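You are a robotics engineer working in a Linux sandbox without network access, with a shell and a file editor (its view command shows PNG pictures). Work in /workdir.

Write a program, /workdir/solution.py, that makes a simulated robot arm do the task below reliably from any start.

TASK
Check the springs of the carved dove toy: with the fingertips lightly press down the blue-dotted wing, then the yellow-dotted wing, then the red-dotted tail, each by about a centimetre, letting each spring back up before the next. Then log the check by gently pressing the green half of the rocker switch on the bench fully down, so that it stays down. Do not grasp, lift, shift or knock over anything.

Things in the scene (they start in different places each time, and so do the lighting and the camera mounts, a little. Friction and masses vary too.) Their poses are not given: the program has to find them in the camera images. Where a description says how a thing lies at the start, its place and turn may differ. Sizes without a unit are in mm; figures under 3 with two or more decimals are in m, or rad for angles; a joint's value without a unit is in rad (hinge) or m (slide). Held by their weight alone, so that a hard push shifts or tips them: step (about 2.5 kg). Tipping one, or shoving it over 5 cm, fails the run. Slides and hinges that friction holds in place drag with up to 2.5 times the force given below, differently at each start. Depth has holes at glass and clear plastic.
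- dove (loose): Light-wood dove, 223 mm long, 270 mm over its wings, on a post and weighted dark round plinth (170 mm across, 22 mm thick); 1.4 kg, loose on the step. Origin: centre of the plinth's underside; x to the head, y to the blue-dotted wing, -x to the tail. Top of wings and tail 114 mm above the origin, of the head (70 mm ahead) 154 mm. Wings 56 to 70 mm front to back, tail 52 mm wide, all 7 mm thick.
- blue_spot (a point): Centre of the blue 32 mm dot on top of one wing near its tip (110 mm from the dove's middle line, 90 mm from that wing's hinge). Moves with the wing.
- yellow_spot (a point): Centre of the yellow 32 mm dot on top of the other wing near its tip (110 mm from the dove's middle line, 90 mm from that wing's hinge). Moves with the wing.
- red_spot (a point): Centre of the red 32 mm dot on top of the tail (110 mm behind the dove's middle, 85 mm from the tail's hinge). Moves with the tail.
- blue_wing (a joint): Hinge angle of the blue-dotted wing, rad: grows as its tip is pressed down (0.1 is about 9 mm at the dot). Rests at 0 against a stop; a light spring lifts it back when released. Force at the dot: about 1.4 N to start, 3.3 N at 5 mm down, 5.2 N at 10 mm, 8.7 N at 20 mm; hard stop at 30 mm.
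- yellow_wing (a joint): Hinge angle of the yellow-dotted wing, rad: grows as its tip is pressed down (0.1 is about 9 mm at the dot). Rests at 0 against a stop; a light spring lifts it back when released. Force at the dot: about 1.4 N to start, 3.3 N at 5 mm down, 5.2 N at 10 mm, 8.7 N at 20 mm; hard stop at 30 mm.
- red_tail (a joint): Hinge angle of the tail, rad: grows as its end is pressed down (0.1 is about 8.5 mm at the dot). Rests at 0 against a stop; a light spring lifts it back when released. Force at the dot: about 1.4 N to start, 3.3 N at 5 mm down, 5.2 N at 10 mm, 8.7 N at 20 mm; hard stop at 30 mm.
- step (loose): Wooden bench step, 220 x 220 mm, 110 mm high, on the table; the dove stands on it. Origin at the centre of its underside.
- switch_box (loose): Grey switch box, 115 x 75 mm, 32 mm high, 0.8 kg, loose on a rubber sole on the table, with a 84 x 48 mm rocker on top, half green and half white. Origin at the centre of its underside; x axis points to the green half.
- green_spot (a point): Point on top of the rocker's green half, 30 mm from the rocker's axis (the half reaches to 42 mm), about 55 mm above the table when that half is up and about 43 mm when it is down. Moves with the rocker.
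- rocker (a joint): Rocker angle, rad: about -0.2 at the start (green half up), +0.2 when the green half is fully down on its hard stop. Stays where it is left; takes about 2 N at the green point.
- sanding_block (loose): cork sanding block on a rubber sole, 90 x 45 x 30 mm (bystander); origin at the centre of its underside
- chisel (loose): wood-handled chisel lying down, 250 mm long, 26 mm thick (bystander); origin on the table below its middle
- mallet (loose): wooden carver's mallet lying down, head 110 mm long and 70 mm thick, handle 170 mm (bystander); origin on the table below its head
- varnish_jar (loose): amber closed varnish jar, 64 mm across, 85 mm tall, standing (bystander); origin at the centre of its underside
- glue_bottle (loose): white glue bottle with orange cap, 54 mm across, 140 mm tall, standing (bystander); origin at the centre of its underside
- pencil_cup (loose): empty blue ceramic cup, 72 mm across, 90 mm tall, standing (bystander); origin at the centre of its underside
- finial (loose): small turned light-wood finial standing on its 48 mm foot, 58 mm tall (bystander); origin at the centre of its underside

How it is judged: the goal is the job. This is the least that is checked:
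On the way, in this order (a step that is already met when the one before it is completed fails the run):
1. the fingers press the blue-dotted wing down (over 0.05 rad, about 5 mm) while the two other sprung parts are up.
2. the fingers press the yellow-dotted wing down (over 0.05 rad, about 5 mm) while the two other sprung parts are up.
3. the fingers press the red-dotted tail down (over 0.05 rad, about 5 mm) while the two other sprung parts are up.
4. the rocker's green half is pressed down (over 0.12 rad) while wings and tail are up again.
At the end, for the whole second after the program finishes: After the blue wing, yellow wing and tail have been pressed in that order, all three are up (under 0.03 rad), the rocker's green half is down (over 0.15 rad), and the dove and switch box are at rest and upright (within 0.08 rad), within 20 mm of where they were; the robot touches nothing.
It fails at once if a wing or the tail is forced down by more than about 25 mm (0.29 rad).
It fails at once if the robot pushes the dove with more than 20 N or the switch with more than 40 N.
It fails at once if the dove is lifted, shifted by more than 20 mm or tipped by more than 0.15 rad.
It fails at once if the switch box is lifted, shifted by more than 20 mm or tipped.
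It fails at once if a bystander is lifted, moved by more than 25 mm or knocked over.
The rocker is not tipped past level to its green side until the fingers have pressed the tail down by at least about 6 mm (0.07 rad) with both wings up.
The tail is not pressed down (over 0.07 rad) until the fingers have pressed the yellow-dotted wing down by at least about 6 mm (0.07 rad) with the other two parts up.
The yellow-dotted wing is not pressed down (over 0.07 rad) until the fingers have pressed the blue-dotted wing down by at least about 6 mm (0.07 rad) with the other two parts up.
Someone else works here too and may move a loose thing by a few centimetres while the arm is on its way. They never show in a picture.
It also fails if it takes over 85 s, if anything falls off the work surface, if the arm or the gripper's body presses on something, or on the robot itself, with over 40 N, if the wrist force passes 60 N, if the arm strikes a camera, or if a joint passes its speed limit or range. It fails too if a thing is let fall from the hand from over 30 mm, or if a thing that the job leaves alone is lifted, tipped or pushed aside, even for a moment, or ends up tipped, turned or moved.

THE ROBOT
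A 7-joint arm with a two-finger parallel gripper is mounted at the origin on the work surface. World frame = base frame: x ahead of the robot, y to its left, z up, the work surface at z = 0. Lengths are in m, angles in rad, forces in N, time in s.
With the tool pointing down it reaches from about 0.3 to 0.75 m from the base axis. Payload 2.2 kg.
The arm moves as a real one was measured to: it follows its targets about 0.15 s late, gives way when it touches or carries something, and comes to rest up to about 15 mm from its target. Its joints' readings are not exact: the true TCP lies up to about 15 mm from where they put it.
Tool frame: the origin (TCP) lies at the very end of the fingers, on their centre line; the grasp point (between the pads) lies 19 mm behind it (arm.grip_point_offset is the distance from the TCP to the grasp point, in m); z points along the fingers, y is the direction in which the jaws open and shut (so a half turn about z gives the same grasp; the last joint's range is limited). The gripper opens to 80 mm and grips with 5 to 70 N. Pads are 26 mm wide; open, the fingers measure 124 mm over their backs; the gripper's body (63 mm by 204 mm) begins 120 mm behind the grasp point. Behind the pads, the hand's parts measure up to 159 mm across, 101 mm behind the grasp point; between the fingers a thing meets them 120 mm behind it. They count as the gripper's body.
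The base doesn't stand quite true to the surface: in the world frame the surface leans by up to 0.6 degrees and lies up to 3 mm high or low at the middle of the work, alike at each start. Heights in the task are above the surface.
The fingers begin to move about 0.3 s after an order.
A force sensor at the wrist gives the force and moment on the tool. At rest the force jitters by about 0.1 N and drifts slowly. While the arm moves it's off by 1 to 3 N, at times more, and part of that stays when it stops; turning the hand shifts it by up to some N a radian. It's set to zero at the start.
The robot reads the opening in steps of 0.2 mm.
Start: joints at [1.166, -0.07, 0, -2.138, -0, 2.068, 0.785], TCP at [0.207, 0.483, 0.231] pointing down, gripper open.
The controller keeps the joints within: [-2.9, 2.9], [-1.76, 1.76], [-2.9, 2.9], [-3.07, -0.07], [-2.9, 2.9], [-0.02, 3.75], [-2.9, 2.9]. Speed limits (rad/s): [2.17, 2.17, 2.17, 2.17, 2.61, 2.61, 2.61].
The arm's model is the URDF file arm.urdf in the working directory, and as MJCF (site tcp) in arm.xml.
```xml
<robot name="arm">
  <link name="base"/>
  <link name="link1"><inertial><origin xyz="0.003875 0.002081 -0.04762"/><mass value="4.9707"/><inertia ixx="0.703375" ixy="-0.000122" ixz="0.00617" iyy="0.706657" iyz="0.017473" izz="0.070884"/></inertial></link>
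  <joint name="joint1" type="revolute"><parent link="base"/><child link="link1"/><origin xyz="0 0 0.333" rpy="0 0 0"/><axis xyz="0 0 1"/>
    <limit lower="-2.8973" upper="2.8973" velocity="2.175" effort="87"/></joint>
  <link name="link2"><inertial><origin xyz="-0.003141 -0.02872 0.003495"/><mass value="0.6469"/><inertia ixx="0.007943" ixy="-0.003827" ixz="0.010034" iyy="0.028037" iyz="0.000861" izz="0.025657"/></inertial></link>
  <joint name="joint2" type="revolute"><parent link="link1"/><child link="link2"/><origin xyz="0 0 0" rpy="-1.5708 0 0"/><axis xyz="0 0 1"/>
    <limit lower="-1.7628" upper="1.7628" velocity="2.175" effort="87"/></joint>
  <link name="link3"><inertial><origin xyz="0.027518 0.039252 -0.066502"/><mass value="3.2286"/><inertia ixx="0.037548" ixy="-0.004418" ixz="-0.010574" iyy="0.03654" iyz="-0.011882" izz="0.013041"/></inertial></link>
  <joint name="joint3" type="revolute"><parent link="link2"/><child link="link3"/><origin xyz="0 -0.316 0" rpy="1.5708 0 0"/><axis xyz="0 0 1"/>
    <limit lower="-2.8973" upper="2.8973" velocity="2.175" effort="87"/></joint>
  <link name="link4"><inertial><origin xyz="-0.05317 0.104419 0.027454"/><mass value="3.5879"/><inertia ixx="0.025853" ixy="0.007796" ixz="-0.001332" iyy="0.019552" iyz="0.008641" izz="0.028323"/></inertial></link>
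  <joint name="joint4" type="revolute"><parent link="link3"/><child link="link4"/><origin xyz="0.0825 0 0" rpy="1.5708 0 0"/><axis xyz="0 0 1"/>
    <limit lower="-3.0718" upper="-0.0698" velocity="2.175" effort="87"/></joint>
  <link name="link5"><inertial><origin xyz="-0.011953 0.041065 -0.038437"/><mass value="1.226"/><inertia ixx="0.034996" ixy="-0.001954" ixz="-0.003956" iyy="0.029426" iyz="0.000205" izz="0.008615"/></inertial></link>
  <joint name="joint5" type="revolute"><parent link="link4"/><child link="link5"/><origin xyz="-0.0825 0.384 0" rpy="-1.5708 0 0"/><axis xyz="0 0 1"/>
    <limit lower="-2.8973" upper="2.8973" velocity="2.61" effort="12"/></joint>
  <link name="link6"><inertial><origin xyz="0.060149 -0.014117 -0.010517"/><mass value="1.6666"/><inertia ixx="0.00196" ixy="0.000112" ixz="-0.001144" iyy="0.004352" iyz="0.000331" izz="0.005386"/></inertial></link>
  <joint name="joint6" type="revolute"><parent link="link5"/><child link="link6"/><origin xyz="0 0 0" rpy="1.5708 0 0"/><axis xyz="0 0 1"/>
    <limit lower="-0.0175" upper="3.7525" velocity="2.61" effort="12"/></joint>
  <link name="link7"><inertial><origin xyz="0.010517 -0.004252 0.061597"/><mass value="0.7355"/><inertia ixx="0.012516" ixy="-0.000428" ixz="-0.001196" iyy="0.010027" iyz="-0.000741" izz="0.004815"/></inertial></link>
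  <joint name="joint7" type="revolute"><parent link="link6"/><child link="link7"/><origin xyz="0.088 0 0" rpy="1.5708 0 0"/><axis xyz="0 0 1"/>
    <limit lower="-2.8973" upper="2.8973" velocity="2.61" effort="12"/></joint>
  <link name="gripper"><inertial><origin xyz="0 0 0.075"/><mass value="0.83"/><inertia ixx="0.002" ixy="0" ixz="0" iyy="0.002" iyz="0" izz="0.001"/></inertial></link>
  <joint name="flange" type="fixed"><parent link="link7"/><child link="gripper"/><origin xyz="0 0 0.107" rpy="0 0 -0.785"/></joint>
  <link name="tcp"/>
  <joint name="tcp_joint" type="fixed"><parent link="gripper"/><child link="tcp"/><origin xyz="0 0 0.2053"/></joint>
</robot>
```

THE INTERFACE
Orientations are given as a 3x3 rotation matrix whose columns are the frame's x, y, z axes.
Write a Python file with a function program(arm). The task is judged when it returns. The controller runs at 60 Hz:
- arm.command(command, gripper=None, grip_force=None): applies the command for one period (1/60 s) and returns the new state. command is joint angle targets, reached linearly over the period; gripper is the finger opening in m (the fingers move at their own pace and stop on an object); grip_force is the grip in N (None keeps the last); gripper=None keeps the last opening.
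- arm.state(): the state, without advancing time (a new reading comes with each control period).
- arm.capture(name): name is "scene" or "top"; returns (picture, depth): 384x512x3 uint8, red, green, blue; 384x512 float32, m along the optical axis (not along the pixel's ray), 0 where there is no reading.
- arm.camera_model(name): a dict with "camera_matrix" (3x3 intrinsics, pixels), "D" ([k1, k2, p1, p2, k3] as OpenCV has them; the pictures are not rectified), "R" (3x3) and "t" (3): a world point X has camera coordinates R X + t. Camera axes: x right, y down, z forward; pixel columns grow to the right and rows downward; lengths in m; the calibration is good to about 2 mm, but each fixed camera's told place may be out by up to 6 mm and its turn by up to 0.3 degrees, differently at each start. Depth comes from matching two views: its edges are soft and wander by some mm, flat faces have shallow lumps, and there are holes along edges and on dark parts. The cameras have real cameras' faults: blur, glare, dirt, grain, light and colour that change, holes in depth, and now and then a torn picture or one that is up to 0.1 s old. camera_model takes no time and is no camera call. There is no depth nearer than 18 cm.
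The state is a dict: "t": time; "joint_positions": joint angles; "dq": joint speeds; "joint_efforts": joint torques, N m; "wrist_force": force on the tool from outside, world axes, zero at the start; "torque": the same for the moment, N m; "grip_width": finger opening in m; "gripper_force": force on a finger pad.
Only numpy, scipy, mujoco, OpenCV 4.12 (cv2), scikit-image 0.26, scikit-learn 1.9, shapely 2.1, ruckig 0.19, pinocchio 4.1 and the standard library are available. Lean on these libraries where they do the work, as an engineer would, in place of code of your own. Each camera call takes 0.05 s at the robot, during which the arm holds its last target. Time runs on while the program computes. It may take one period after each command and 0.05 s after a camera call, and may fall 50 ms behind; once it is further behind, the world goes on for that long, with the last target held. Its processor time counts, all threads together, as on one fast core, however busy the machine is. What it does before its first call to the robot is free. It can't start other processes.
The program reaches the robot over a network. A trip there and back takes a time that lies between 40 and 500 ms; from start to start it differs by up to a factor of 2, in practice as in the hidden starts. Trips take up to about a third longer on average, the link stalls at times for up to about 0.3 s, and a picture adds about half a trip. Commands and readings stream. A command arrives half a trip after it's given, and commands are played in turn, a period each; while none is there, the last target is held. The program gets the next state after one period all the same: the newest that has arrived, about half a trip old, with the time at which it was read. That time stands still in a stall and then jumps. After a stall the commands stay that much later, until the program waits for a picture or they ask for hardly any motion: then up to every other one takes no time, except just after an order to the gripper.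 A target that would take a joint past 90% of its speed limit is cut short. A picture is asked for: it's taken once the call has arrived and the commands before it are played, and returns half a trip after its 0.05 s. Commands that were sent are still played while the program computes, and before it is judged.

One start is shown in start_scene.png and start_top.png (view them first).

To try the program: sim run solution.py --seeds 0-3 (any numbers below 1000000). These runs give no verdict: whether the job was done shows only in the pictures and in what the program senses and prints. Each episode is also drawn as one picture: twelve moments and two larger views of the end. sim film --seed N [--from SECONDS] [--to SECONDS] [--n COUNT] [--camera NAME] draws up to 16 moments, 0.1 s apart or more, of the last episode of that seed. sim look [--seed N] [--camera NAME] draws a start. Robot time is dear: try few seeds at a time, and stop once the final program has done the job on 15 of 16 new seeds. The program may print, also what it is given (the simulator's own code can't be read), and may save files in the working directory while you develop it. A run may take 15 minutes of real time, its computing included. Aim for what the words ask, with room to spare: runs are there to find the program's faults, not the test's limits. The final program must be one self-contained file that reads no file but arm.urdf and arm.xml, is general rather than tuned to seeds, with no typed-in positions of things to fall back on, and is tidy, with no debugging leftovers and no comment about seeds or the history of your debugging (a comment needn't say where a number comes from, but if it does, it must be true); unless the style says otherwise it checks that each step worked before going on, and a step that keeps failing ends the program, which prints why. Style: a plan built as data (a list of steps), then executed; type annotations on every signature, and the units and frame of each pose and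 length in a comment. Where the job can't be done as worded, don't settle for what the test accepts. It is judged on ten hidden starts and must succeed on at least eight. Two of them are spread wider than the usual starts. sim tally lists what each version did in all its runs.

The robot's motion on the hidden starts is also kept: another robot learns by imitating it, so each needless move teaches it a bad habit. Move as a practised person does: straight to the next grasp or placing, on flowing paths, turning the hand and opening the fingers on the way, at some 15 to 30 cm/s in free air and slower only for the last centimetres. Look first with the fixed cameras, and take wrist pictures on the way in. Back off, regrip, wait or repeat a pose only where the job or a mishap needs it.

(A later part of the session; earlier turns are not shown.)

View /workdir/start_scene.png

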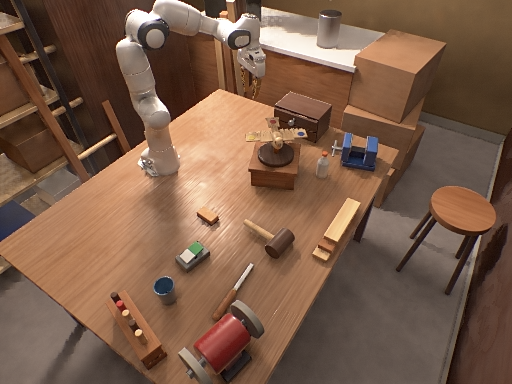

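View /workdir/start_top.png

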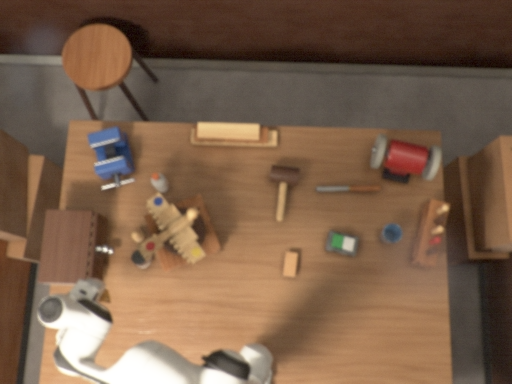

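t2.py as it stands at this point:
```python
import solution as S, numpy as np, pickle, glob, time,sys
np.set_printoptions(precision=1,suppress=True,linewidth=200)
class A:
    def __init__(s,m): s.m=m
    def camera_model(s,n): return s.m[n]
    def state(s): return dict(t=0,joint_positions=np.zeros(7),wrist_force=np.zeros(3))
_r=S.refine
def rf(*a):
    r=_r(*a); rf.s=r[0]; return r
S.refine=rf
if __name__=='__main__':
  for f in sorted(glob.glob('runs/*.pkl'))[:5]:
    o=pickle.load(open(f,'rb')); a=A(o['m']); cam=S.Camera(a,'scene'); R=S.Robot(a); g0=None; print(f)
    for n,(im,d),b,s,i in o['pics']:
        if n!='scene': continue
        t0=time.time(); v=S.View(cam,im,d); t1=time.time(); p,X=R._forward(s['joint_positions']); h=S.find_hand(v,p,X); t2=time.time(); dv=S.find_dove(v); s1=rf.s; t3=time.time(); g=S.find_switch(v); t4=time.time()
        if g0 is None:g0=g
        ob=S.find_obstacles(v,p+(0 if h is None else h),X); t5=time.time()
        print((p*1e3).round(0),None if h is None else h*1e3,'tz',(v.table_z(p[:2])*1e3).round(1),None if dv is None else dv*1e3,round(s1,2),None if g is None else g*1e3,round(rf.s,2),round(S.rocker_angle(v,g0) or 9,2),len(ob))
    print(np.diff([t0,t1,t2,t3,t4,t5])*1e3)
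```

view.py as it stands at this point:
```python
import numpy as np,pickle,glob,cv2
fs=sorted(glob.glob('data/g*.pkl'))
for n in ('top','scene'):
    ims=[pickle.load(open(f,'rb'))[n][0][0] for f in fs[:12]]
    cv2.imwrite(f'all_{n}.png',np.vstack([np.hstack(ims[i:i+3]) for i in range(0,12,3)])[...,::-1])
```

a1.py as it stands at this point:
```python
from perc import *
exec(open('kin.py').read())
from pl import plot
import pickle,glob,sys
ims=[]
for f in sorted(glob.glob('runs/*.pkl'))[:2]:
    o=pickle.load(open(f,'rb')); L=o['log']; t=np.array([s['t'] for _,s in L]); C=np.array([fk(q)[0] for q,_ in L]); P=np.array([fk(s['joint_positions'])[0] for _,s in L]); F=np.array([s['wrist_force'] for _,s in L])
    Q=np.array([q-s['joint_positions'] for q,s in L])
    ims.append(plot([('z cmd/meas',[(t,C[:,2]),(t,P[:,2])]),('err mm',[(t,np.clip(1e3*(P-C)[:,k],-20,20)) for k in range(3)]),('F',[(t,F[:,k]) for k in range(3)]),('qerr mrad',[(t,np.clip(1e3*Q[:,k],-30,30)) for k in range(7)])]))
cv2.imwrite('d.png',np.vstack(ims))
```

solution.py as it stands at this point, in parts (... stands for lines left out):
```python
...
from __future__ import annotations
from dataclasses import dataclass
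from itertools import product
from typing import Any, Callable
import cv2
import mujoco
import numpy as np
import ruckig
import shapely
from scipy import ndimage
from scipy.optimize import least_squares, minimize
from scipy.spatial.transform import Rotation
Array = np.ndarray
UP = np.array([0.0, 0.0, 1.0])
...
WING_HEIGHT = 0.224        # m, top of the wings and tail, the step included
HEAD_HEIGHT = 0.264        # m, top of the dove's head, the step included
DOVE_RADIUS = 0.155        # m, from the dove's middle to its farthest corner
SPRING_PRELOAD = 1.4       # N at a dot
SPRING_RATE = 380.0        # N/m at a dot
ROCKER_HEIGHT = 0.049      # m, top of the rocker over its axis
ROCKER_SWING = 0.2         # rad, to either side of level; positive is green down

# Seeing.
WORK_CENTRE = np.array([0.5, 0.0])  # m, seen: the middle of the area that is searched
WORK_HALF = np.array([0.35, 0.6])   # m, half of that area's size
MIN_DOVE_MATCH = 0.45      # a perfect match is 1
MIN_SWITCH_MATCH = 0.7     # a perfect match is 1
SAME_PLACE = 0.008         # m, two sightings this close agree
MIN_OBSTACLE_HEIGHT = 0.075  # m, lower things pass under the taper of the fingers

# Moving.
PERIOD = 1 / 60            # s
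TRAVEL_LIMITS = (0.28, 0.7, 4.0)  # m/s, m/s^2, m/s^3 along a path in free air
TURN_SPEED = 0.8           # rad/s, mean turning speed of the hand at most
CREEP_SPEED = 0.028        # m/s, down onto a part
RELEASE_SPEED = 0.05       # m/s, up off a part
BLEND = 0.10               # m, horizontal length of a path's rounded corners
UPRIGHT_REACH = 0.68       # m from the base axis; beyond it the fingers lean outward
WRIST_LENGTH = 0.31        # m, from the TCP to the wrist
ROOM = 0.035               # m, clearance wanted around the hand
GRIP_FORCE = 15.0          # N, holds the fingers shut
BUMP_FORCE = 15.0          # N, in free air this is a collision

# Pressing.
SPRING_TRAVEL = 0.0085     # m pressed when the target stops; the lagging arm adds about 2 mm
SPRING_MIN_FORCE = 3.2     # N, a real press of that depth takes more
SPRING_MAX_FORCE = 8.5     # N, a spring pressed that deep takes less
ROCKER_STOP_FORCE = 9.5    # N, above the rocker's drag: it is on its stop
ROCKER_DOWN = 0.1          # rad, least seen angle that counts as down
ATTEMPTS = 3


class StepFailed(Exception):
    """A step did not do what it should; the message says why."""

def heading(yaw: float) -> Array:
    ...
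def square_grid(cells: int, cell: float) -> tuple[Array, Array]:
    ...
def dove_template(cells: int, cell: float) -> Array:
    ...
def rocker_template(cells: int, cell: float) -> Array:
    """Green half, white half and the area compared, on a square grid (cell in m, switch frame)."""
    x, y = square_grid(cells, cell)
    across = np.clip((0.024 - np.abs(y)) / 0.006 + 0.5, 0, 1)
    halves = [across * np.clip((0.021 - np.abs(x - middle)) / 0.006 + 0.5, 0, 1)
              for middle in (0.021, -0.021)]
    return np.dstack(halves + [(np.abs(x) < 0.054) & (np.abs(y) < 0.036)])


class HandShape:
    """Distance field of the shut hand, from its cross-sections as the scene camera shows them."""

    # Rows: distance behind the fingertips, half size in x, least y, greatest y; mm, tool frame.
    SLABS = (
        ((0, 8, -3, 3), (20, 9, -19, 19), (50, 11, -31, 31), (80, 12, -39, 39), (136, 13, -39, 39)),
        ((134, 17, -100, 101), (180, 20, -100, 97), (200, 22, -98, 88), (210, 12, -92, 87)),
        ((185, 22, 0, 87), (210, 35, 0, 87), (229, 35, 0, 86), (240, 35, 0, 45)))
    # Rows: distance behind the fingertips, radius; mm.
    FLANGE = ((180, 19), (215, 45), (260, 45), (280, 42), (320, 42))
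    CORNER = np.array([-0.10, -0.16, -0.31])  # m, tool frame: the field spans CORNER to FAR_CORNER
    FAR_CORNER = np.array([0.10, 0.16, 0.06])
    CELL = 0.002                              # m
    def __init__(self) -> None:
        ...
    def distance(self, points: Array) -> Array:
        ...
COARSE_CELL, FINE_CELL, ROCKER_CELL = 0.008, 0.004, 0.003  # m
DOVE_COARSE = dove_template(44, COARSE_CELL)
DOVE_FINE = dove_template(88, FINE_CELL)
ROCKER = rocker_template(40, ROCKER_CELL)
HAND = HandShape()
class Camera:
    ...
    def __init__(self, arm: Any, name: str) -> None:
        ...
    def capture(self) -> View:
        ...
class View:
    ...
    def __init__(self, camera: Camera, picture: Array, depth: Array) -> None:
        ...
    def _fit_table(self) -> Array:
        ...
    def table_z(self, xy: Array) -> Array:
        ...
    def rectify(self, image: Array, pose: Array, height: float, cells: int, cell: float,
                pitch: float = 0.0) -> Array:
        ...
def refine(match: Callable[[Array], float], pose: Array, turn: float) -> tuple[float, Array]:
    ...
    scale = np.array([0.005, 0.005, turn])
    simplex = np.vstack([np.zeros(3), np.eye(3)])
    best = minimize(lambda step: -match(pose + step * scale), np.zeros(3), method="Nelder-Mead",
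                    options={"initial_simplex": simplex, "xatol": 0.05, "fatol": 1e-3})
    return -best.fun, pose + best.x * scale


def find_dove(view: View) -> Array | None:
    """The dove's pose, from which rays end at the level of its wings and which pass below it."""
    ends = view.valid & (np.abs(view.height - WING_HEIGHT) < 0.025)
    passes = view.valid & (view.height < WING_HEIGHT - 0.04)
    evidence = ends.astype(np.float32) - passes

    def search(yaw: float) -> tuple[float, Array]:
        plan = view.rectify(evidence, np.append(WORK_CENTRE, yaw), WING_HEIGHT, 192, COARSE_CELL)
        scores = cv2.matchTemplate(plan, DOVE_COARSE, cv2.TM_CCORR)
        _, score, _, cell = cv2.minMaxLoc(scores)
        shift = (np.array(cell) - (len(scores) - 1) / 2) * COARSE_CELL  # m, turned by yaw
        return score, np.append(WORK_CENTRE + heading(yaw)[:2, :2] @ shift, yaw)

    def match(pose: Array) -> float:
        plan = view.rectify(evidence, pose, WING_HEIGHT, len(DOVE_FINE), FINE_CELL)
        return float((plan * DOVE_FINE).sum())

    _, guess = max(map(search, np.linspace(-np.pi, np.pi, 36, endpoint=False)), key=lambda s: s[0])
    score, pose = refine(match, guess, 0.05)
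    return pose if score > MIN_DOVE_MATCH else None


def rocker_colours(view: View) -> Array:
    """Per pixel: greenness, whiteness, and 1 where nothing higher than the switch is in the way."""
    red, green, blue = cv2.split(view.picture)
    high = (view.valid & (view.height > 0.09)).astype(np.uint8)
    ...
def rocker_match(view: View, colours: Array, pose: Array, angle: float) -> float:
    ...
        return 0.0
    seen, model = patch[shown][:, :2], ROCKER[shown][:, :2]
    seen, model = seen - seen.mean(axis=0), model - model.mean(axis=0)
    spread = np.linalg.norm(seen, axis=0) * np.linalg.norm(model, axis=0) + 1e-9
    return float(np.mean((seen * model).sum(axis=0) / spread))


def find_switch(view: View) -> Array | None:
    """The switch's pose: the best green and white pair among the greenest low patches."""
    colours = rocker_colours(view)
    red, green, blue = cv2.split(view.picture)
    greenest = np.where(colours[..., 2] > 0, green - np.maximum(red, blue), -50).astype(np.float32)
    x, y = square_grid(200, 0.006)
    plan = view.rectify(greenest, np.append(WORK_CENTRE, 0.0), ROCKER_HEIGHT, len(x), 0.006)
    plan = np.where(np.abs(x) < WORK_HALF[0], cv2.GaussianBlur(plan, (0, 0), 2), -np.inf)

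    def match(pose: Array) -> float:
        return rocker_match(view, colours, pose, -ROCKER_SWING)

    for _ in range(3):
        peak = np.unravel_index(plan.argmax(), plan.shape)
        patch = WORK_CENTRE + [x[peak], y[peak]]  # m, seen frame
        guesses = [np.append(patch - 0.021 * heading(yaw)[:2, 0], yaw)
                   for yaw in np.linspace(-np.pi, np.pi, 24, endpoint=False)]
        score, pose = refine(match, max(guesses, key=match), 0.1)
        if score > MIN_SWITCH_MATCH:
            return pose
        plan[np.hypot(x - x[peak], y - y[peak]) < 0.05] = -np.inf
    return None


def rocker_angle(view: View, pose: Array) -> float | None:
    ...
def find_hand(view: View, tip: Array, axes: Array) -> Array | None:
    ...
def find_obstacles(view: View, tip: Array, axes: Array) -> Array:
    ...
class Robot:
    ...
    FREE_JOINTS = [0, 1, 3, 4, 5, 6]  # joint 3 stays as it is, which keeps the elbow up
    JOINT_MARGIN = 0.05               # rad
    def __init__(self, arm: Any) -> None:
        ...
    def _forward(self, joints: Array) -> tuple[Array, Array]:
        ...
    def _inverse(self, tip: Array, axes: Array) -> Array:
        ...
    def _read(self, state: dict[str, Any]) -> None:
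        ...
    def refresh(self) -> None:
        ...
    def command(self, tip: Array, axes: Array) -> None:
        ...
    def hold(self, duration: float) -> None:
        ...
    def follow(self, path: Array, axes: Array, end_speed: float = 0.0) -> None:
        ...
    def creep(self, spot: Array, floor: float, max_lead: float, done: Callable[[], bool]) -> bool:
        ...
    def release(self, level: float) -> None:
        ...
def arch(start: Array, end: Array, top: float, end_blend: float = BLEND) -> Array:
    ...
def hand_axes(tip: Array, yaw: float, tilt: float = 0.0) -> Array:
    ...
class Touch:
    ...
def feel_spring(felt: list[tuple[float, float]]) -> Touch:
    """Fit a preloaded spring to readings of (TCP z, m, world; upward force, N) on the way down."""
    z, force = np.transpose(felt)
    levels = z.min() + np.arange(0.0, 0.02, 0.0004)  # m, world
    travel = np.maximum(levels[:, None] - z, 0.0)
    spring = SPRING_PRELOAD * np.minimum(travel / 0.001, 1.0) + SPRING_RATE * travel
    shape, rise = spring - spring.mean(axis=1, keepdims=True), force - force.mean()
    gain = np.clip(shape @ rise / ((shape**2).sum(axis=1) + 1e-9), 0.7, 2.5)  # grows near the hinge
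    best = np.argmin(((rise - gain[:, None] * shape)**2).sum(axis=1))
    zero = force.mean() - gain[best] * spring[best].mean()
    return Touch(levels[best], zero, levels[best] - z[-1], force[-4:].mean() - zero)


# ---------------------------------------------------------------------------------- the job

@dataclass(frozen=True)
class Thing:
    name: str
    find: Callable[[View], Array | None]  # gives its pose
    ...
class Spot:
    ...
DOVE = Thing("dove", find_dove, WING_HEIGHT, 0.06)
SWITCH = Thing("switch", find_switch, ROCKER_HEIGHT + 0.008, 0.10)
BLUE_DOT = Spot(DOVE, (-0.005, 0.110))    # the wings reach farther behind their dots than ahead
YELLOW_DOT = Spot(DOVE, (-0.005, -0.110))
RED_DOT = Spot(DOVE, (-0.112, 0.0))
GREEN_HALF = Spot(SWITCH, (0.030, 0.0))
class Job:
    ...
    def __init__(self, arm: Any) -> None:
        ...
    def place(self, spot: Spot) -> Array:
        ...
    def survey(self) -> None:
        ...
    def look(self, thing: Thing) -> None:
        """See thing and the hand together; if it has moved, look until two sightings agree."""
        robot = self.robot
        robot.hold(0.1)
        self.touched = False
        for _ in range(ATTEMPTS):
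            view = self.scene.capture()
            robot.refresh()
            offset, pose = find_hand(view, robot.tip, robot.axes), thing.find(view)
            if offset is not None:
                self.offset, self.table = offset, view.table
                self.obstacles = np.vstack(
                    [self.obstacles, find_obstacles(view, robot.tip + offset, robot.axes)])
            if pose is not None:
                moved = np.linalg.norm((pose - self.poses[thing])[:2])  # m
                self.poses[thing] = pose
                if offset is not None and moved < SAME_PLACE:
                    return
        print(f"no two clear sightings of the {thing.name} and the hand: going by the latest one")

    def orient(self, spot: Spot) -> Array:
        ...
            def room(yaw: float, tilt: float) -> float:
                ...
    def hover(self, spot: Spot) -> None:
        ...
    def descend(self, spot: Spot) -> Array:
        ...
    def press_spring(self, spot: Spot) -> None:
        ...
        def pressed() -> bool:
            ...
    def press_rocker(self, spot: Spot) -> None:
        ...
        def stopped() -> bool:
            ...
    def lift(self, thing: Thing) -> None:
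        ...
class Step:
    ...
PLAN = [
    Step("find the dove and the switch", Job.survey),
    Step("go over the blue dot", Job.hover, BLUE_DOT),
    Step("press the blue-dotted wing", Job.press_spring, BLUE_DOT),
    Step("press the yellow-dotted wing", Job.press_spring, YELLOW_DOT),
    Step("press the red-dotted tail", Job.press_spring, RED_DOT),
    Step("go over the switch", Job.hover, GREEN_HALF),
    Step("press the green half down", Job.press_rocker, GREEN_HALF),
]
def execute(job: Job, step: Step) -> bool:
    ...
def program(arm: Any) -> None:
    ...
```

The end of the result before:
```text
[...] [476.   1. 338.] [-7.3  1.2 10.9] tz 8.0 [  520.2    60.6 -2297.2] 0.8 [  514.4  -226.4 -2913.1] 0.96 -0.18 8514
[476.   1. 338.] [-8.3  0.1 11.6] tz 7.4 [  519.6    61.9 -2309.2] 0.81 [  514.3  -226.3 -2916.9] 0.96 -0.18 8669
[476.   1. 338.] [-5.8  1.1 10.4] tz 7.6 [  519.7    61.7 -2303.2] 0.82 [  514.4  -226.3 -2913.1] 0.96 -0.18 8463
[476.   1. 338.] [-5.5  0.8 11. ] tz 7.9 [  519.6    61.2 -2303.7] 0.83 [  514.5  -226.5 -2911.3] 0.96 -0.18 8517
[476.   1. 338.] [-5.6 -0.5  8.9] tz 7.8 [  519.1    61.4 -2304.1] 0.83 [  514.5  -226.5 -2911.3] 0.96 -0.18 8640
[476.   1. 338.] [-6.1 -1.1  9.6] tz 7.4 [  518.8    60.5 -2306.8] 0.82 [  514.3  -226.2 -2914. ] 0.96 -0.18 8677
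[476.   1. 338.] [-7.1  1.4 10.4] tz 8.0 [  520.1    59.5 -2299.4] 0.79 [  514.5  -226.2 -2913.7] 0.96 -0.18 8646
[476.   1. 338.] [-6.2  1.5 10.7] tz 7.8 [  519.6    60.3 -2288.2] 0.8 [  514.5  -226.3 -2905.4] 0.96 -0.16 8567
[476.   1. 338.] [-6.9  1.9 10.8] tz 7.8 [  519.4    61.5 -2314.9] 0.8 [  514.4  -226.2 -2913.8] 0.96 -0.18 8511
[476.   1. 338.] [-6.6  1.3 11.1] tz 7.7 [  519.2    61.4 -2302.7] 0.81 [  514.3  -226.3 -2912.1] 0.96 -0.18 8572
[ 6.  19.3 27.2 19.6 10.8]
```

```bash
cd /workdir; python - <<'E'
s=open('solution.py').read()
def rep(a,b):
    global s
    assert s.count(a)==1,a
    s=s.replace(a,b)
rep('''        ((0, 8, -3, 3), (20, 9, -19, 19), (50, 11, -31, 31), (80, 12, -39, 39), (136, 13, -39, 39)),
        ((134, 17, -100, 101), (180, 20, -100, 97), (200, 22, -98, 88), (210, 12, -92, 87)),
        ((185, 22, 0, 87), (210, 35, 0, 87), (229, 35, 0, 86), (240, 35, 0, 45)))''','''        ((0, 8, -2, 2), (26, 9, -19, 19), (56, 11, -31, 31), (86, 12, -39, 39), (142, 13, -39, 39)),
        ((140, 17, -100, 101), (186, 20, -100, 97), (206, 22, -98, 88), (216, 12, -92, 87)),
        ((191, 22, 0, 87), (216, 35, 0, 87), (235, 35, 0, 86), (246, 35, 0, 45)))''')
rep("((180, 19), (215, 45), (260, 45), (280, 42), (320, 42))","((186, 19), (221, 45), (266, 45), (286, 42), (320, 42))")
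rep('''def find_dove(view: View) -> Array | None:
    """The dove's pose, from which rays end at the level of its wings and which pass below it."""
''','''def find_dove(view: View, known: Array | None = None) -> Array | None:
    """The dove's pose, from which rays end at the level of its wings and which pass below it.

    Given a known pose, only its surroundings are searched: the hand may hide the tail, and the
    wings alone fit either way round.
    """
    if known is None:
        centre, cells, yaws = WORK_CENTRE, 192, np.linspace(-np.pi, np.pi, 36, endpoint=False)
    else:
        centre, cells, yaws = known[:2], 72, known[2] + np.linspace(-0.7, 0.7, 11)
''')
rep("np.append(WORK_CENTRE, yaw), WING_HEIGHT, 192, COARSE_CELL)","np.append(centre, yaw), WING_HEIGHT, cells, COARSE_CELL)")
rep("np.append(WORK_CENTRE + heading(yaw)[:2, :2] @ shift, yaw)","np.append(centre + heading(yaw)[:2, :2] @ shift, yaw)")
rep('''    _, guess = max(map(search, np.linspace(-np.pi, np.pi, 36, endpoint=False)), key=lambda s: s[0])
    score, pose = refine(match, guess, 0.05)
    return pose if score > MIN_DOVE_MATCH else None
''','''    _, guess = max(map(search, yaws), key=lambda found: found[0])
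    score, pose = refine(match, guess, 0.05)
    plan = view.rectify(np.abs(evidence), pose, WING_HEIGHT, len(DOVE_FINE), FINE_CELL)
    shown = (plan * np.abs(DOVE_FINE)).sum()
    return pose if shown > (0.6 if known is None else 0.35) and score > MIN_DOVE_MATCH * shown else None
''')
rep("MIN_DOVE_MATCH = 0.45      # a perfect match is 1","MIN_DOVE_MATCH = 0.75      # of the part in view; a perfect match is 1")
rep('''def find_switch(view: View) -> Array | None:
    """The switch's pose: the best green and white pair among the greenest low patches."""
''','''def find_switch(view: View, known: Array | None = None) -> Array | None:
    """The switch's pose: a green and white pair among the greenest low patches, near a known pose."""
    centre, cells = (WORK_CENTRE, 200) if known is None else (known[:2], 50)
''')
rep("square_grid(200, 0.006)","square_grid(cells, 0.006)")
rep("np.append(WORK_CENTRE, 0.0), ROCKER_HEIGHT, len(x), 0.006)","np.append(centre, 0.0), ROCKER_HEIGHT, cells, 0.006)")
rep("patch = WORK_CENTRE + [x[peak]","patch = centre + [x[peak]")
rep("offset, pose = find_hand(view, robot.tip, robot.axes), thing.find(view)","offset = find_hand(view, robot.tip, robot.axes)\n            pose = thing.find(view, self.poses[thing])")
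rep("find: Callable[[View], Array | None]  # gives its pose","find: Callable[..., Array | None]     # gives its pose in a view")
rep("ROCKER_DOWN = 0.1  ","ROCKER_DOWN = 0.08 ")
open('solution.py','w').write(s)
E
cat > t3.py <<'E'
from t2 import *
import cv2
for f in sorted(glob.glob('data/g*.pkl')):
    o=pickle.load(open(f,'rb')); a=A({n:o[n+'_m'] for n in('top','scene')}); out=[]
    for n in('top','scene'):
        cam=S.Camera(a,n)
        for im,d in o[n][:2]:
            v=S.View(cam,im,d); p=S.find_dove(v); s=rf.s
            ev=(v.valid&((abs(v.height-.224)<.025)|(v.height<.184))).astype(np.float32)
            sh=(v.rectify(ev,p,.224,88,.004)*abs(S.DOVE_FINE)).sum(); g=S.find_switch(v); out.append(f'{s/sh:.2f}/{sh:.2f} {rf.s:.2f}')
    print(out)
for f in sorted(glob.glob('runs/*.pkl'))[:3]:
    o=pickle.load(open(f,'rb')); a=A(o['m']); cam=S.Camera(a,'scene'); k=None
    for n,(im,d),b,s,i in o['pics']:
        if n!='scene': continue
        v=S.View(cam,im,d); p=S.find_dove(v,k); k=p if k is None else k
        ev=(v.valid&((abs(v.height-.224)<.025)|(v.height<.184))).astype(np.float32); sh=(v.rectify(ev,k if p is None else p,.224,88,.004)*abs(S.DOVE_FINE)).sum()
        print(None if p is None else (p-k)*1e3,f'{rf.s/sh:.2f}/{sh:.2f}',end='; ')
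    print()
E
python t3.py
cat > dev.py <<'E'

_look=Job.look
def _l(self,thing):
    b=self.poses[thing].copy(); t=self.robot.time; _look(self,thing); print(f'    [look t={t:.1f} {thing.name} at {self.poses[thing].round(3)} moved {((self.poses[thing]-b)*1e3).round(0)} offset {(self.offset*1e3).round(1)} yaw {self.yaw:.2f} tilt {self.tilt} {self.robot.time-t:.2f}s]')
Job.look=_l
_creep=Robot.creep
def _c(self,spot,*a):
    t=self.time; n=len(self.felt); r=_creep(self,spot,*a); T=feel_spring(self.felt[n-5:]) if spot[2]>.15 else None
    print(f'    [creep t={t:.1f}-{self.time:.1f} xy err {((self.tip-spot)*1e3).round(1)}', f'touch-expected {1e3*(T.level-spot[2]):.1f} zero {T.zero:.1f}]' if T else ']'); return r
Robot.creep=_c
E
cat solution.py dev.py rec.py > x.py; sim run x.py --seeds 0-3
```

```text
['0.97/0.86 0.96', '0.98/0.84 0.96', '0.99/0.79 0.95', '0.97/0.78 0.94']
['0.97/0.87 0.95', '0.96/0.88 0.95', '0.99/0.75 0.96', '0.99/0.74 0.96']
['0.97/0.86 0.95', '0.97/0.87 0.96', '0.99/0.79 0.96', '0.97/0.83 0.96']
['0.97/0.86 0.95', '0.97/0.86 0.95', '0.99/0.82 0.94', '0.98/0.83 0.95']
['0.98/0.86 0.95', '0.97/0.86 0.96', '0.97/0.83 0.95', '0.97/0.82 0.96']
['0.99/0.86 0.96', '0.98/0.87 0.96', '0.98/0.72 0.95', '0.99/0.73 0.95']
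['0.97/0.88 0.95', '0.96/0.87 0.95', '0.98/0.80 0.93', '0.98/0.81 0.93']
['0.99/0.86 0.96', '0.99/0.86 0.95', '0.98/0.83 0.97', '0.97/0.83 0.97']
['0.97/0.88 0.95', '0.98/0.89 0.95', '0.99/0.74 0.89', '0.99/0.71 0.89']
['0.98/0.86 0.96', '0.98/0.86 0.96', '0.98/0.84 0.95', '0.99/0.83 0.95']
['0.98/0.85 0.96', '0.97/0.86 0.96', '0.97/0.84 0.96', '0.98/0.86 0.96']
['0.97/0.86 0.96', '0.95/0.86 0.97', '0.99/0.83 0.96', '0.98/0.84 0.96']
['0.97/0.84 0.97', '0.97/0.82 0.97', '0.98/0.76 0.96', '0.98/0.81 0.96']
['0.96/0.87 0.97', '0.97/0.85 0.97', '0.99/0.79 0.96', '0.97/0.82 0.96']
[0. 0. 0.] 0.99/0.75; [-1.2  1.8  4.9] 0.98/0.74; [  2.6  -1.2 -19.9] 0.95/0.72; [2.5 2.  5.2] 0.98/0.75; [ 7.7 -1.4 21.4] 0.95/0.71; [ -0.7  -0.9 -10.6] 0.97/0.77; [ 1.5 -2.8 10. ] 0.95/0.73; [ -0.2  -1.3 -19. ] 0.98/0.74; [ 0.5  0.8 13.1] 0.99/0.75; [ 2.2  1.4 15. ] 0.99/0.74; 
[0. 0. 0.] 0.98/0.81; [  3.2   0.5 -26.5] 0.96/0.68; [  6.1  -2.  -19.1] 0.95/0.43; [ 0.1 -1.6 14.2] 0.98/0.82; [ 1.  -1.3 12.3] 0.95/0.81; [  0.6  -1.9 -16. ] 0.99/0.81; [  1.4  -5.  -26.2] 0.96/0.77; [  2.3  -1.4 -30.4] 0.99/0.81; [  0.7   0.1 -27.6] 0.99/0.82; [  1.8   0.7 -14.7] 0.99/0.81; 
[0. 0. 0.] 0.98/0.76; [ 0.2 -0.1 -1.4] 0.99/0.67; [  1.2  -4.5 -22.4] 0.98/0.59; [-0.2  0.3 -3.6] 0.99/0.77; [ 2.5 -4.1 54.6] 0.97/0.77; [0.3 1.2 0.2] 0.99/0.78; [  3.1  -0.9 -14.2] 0.97/0.75; [  1.6   3.2 -33.8] 0.98/0.66; [  1.5   0.2 -16.2] 0.99/0.76; [  2.1   5.3 -45.7] 0.98/0.66; 
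seed 0: ran (21.77 s, 0.11 s of it while the program computed)
  peaks (forces smoothed over 0.04 s; joint_speed as a share of its limit): {'wrist_N': 12.12, 'joint_speed': 0.44}
  printed:
    find the dove and the switch
    go over the blue dot
        [look t=3.2 dove at [ 0.506  0.114 -1.83 ] moved [ 3. -1. -2.] offset [-5.9  6.  -0.4] yaw 1.17 tilt 0.0 0.28s]
    press the blue-dotted wing
        [creep t=4.2-5.6 xy err [ 0.2  0.3 -8. ] touch-expected 0.8 zero -0.1]
      pressed 11.6 mm with 6.3 N, and it came back up
    press the yellow-dotted wing
        [creep t=7.9-9.2 xy err [  0.4  -1.  -10.3] touch-expected -1.5 zero -0.0]
      pressed 12.3 mm with 5.4 N, and it came back up
    press the red-dotted tail
        [creep t=11.2-12.7 xy err [-1.8 -0.4 -8.6] touch-expected 0.2 zero -0.3]
      pressed 11.6 mm with 7.7 N, and it came back up
    go over the switch
        [look t=16.2 switch at [ 0.606 -0.275  0.665] moved [ 0. -0.  9.] offset [-6.   5.4 -1.4] yaw 1.17 tilt 0.0 0.32s]
    press the green half down
        [creep t=17.4-19.0 xy err [  0.4   1.6 -13. ] ]
      the rocker stays at +0.20 rad
    done
    LOG runs/r1799214756491066157.pkl
seed 1: ran (25.0 s, 0.17 s of it while the program computed)
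  peaks (forces smoothed over 0.04 s; joint_speed as a share of its limit): {'wrist_N': 14.89, 'joint_speed': 0.4}
  printed:
    find the dove and the switch
    go over the blue dot
        [look t=2.5 dove at [ 0.485  0.221 -0.568] moved [ -2.  -2. -19.] offset [-1.9  0.3 -6. ] yaw 1.17 tilt 0.0 0.29s]
    press the blue-dotted wing
        [creep t=3.5-4.9 xy err [ 0.8  0.3 -9.6] touch-expected -0.8 zero -0.3]
      pressed 11.2 mm with 7.3 N, and it came back up
    press the yellow-dotted wing
        [creep t=7.2-8.4 xy err [-0.6  0.4 -8.8] touch-expected 0.0 zero -0.1]
      pressed 12.1 mm with 5.9 N, and it came back up
    press the red-dotted tail
        [creep t=10.5-11.7 xy err [ 0.3 -0.4 -9.4] touch-expected -0.6 zero -0.1]
      pressed 11.9 mm with 6.1 N, and it came back up
    go over the switch
        [look t=15.3 switch at [ 0.41  -0.243  2.567] moved [ 1. -0.  3.] offset [-3.5  3.1 -3.6] yaw 1.17 tilt 0.0 0.29s]
    press the green half down
        [creep t=16.4-18.1 xy err [ -0.8   0.4 -14.4] ]
      attempt 1 failed: the hand bumped into something
        [look t=19.6 switch at [ 0.41  -0.242  2.619] moved [-0.  0. 52.] offset [-2.6  2.7 -4.6] yaw 1.17 tilt 0.0 0.28s]
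        [creep t=20.7-22.2 xy err [  1.1  -1.3 -14.8] ]
      the rocker stays at +0.14 rad
    done
    LOG runs/r1799214760510604386.pkl
seed 2: ran (21.78 s, 0.17 s of it while the program computed)
  peaks (forces smoothed over 0.04 s; joint_speed as a share of its limit): {'wrist_N': 11.78, 'joint_speed': 0.27}
  printed:
    find the dove and the switch
    go over the blue dot
        [look t=3.4 dove at [ 0.578  0.136 -2.875] moved [  3.   3. -34.] offset [-4.8  4.9 -2. ] yaw 1.17 tilt 0.0 0.31s]
    press the blue-dotted wing
        [creep t=4.3-5.9 xy err [ 0.9  0.4 -9.2] touch-expected -0.4 zero -0.1]
      pressed 11.5 mm with 6.7 N, and it came back up
    press the yellow-dotted wing
        [creep t=8.2-9.5 xy err [ 0.9 -1.3 -9.8] touch-expected -1.0 zero -0.1]
      pressed 11.5 mm with 6.6 N, and it came back up
    press the red-dotted tail
        [creep t=11.5-12.7 xy err [-1.1  0.1 -6.8] touch-expected 2.0 zero -0.2]
      pressed 11.6 mm with 6.8 N, and it came back up
    go over the switch
        [look t=16.0 switch at [ 0.522 -0.277  0.291] moved [ 0. -0. -4.] offset [-2.9  6.8 -4.1] yaw 1.17 tilt 0.0 0.30s]
    press the green half down
        [creep t=17.2-19.0 xy err [  1.4   0.3 -16.3] ]
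      the rocker stays at +0.18 rad
    done
    LOG runs/r1799214756005445383.pkl
seed 3: ran (31.67 s, 0.12 s of it while the program computed)
  peaks (forces smoothed over 0.04 s; joint_speed as a share of its limit): {'wrist_N': 13.66, 'joint_speed': 0.43}
  printed:
    find the dove and the switch
    go over the blue dot
        [look t=3.6 dove at [ 0.516  0.049 -2.378] moved [ 2. -3. 26.] offset [-6.8  1.9 -8.2] yaw 1.17 tilt 0.0 0.34s]
    press the blue-dotted wing
        [creep t=4.6-6.0 xy err [ 0.8  0.1 -8.8] touch-expected -0.0 zero -0.4]
      pressed 12.1 mm with 6.0 N, and it came back up
    press the yellow-dotted wing
        [creep t=8.4-9.8 xy err [-1.8 -1.4 -8.9] touch-expected -0.1 zero -0.1]
      pressed 12.2 mm with 6.5 N, and it came back up
    press the red-dotted tail
        [creep t=11.9-13.4 xy err [-3.8 -0.6 -8.7] touch-expected 0.1 zero -0.5]
      pressed 11.2 mm with 7.6 N, and it came back up
    go over the switch
        [look t=16.9 switch at [ 0.577 -0.37   2.425] moved [0. 0. 1.] offset [-3.1  4.2 -6.7] yaw 1.17 tilt 0.0 0.32s]
    press the green half down
        [creep t=18.1-19.9 xy err [ -0.6   0.6 -15.1] ]
      attempt 1 failed: the hand bumped into something
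        [look t=21.3 switch at [ 0.575 -0.369  2.421] moved [-2.  1. -4.] offset [-3.2  3.4 -5.5] yaw 1.17 tilt 0.0 0.34s]
        [creep t=22.5-24.4 xy err [  0.7  -0.5 -14.2] ]
      attempt 2 failed: the hand bumped into something
        [look t=25.8 switch at [ 0.575 -0.369  2.419] moved [-0.  0. -2.] offset [-2.9  3.8 -4.6] yaw 1.17 tilt 0.0 0.33s]
        [creep t=27.0-28.8 xy err [  0.6  -0.6 -13.2] ]
      attempt 3 failed: the hand bumped into something
    stopped: could not press the green half down in 3 attempts
    LOG runs/r1799214767320490704.pkl
seed 0 drawn, picture: /workdir/pics/film_23_0.png
seed 1 drawn, picture: /workdir/pics/film_23_1.png
seed 2 drawn, picture: /workdir/pics/film_23_2.png
seed 3 drawn, picture: /workdir/pics/film_23_3.png
4 run
```

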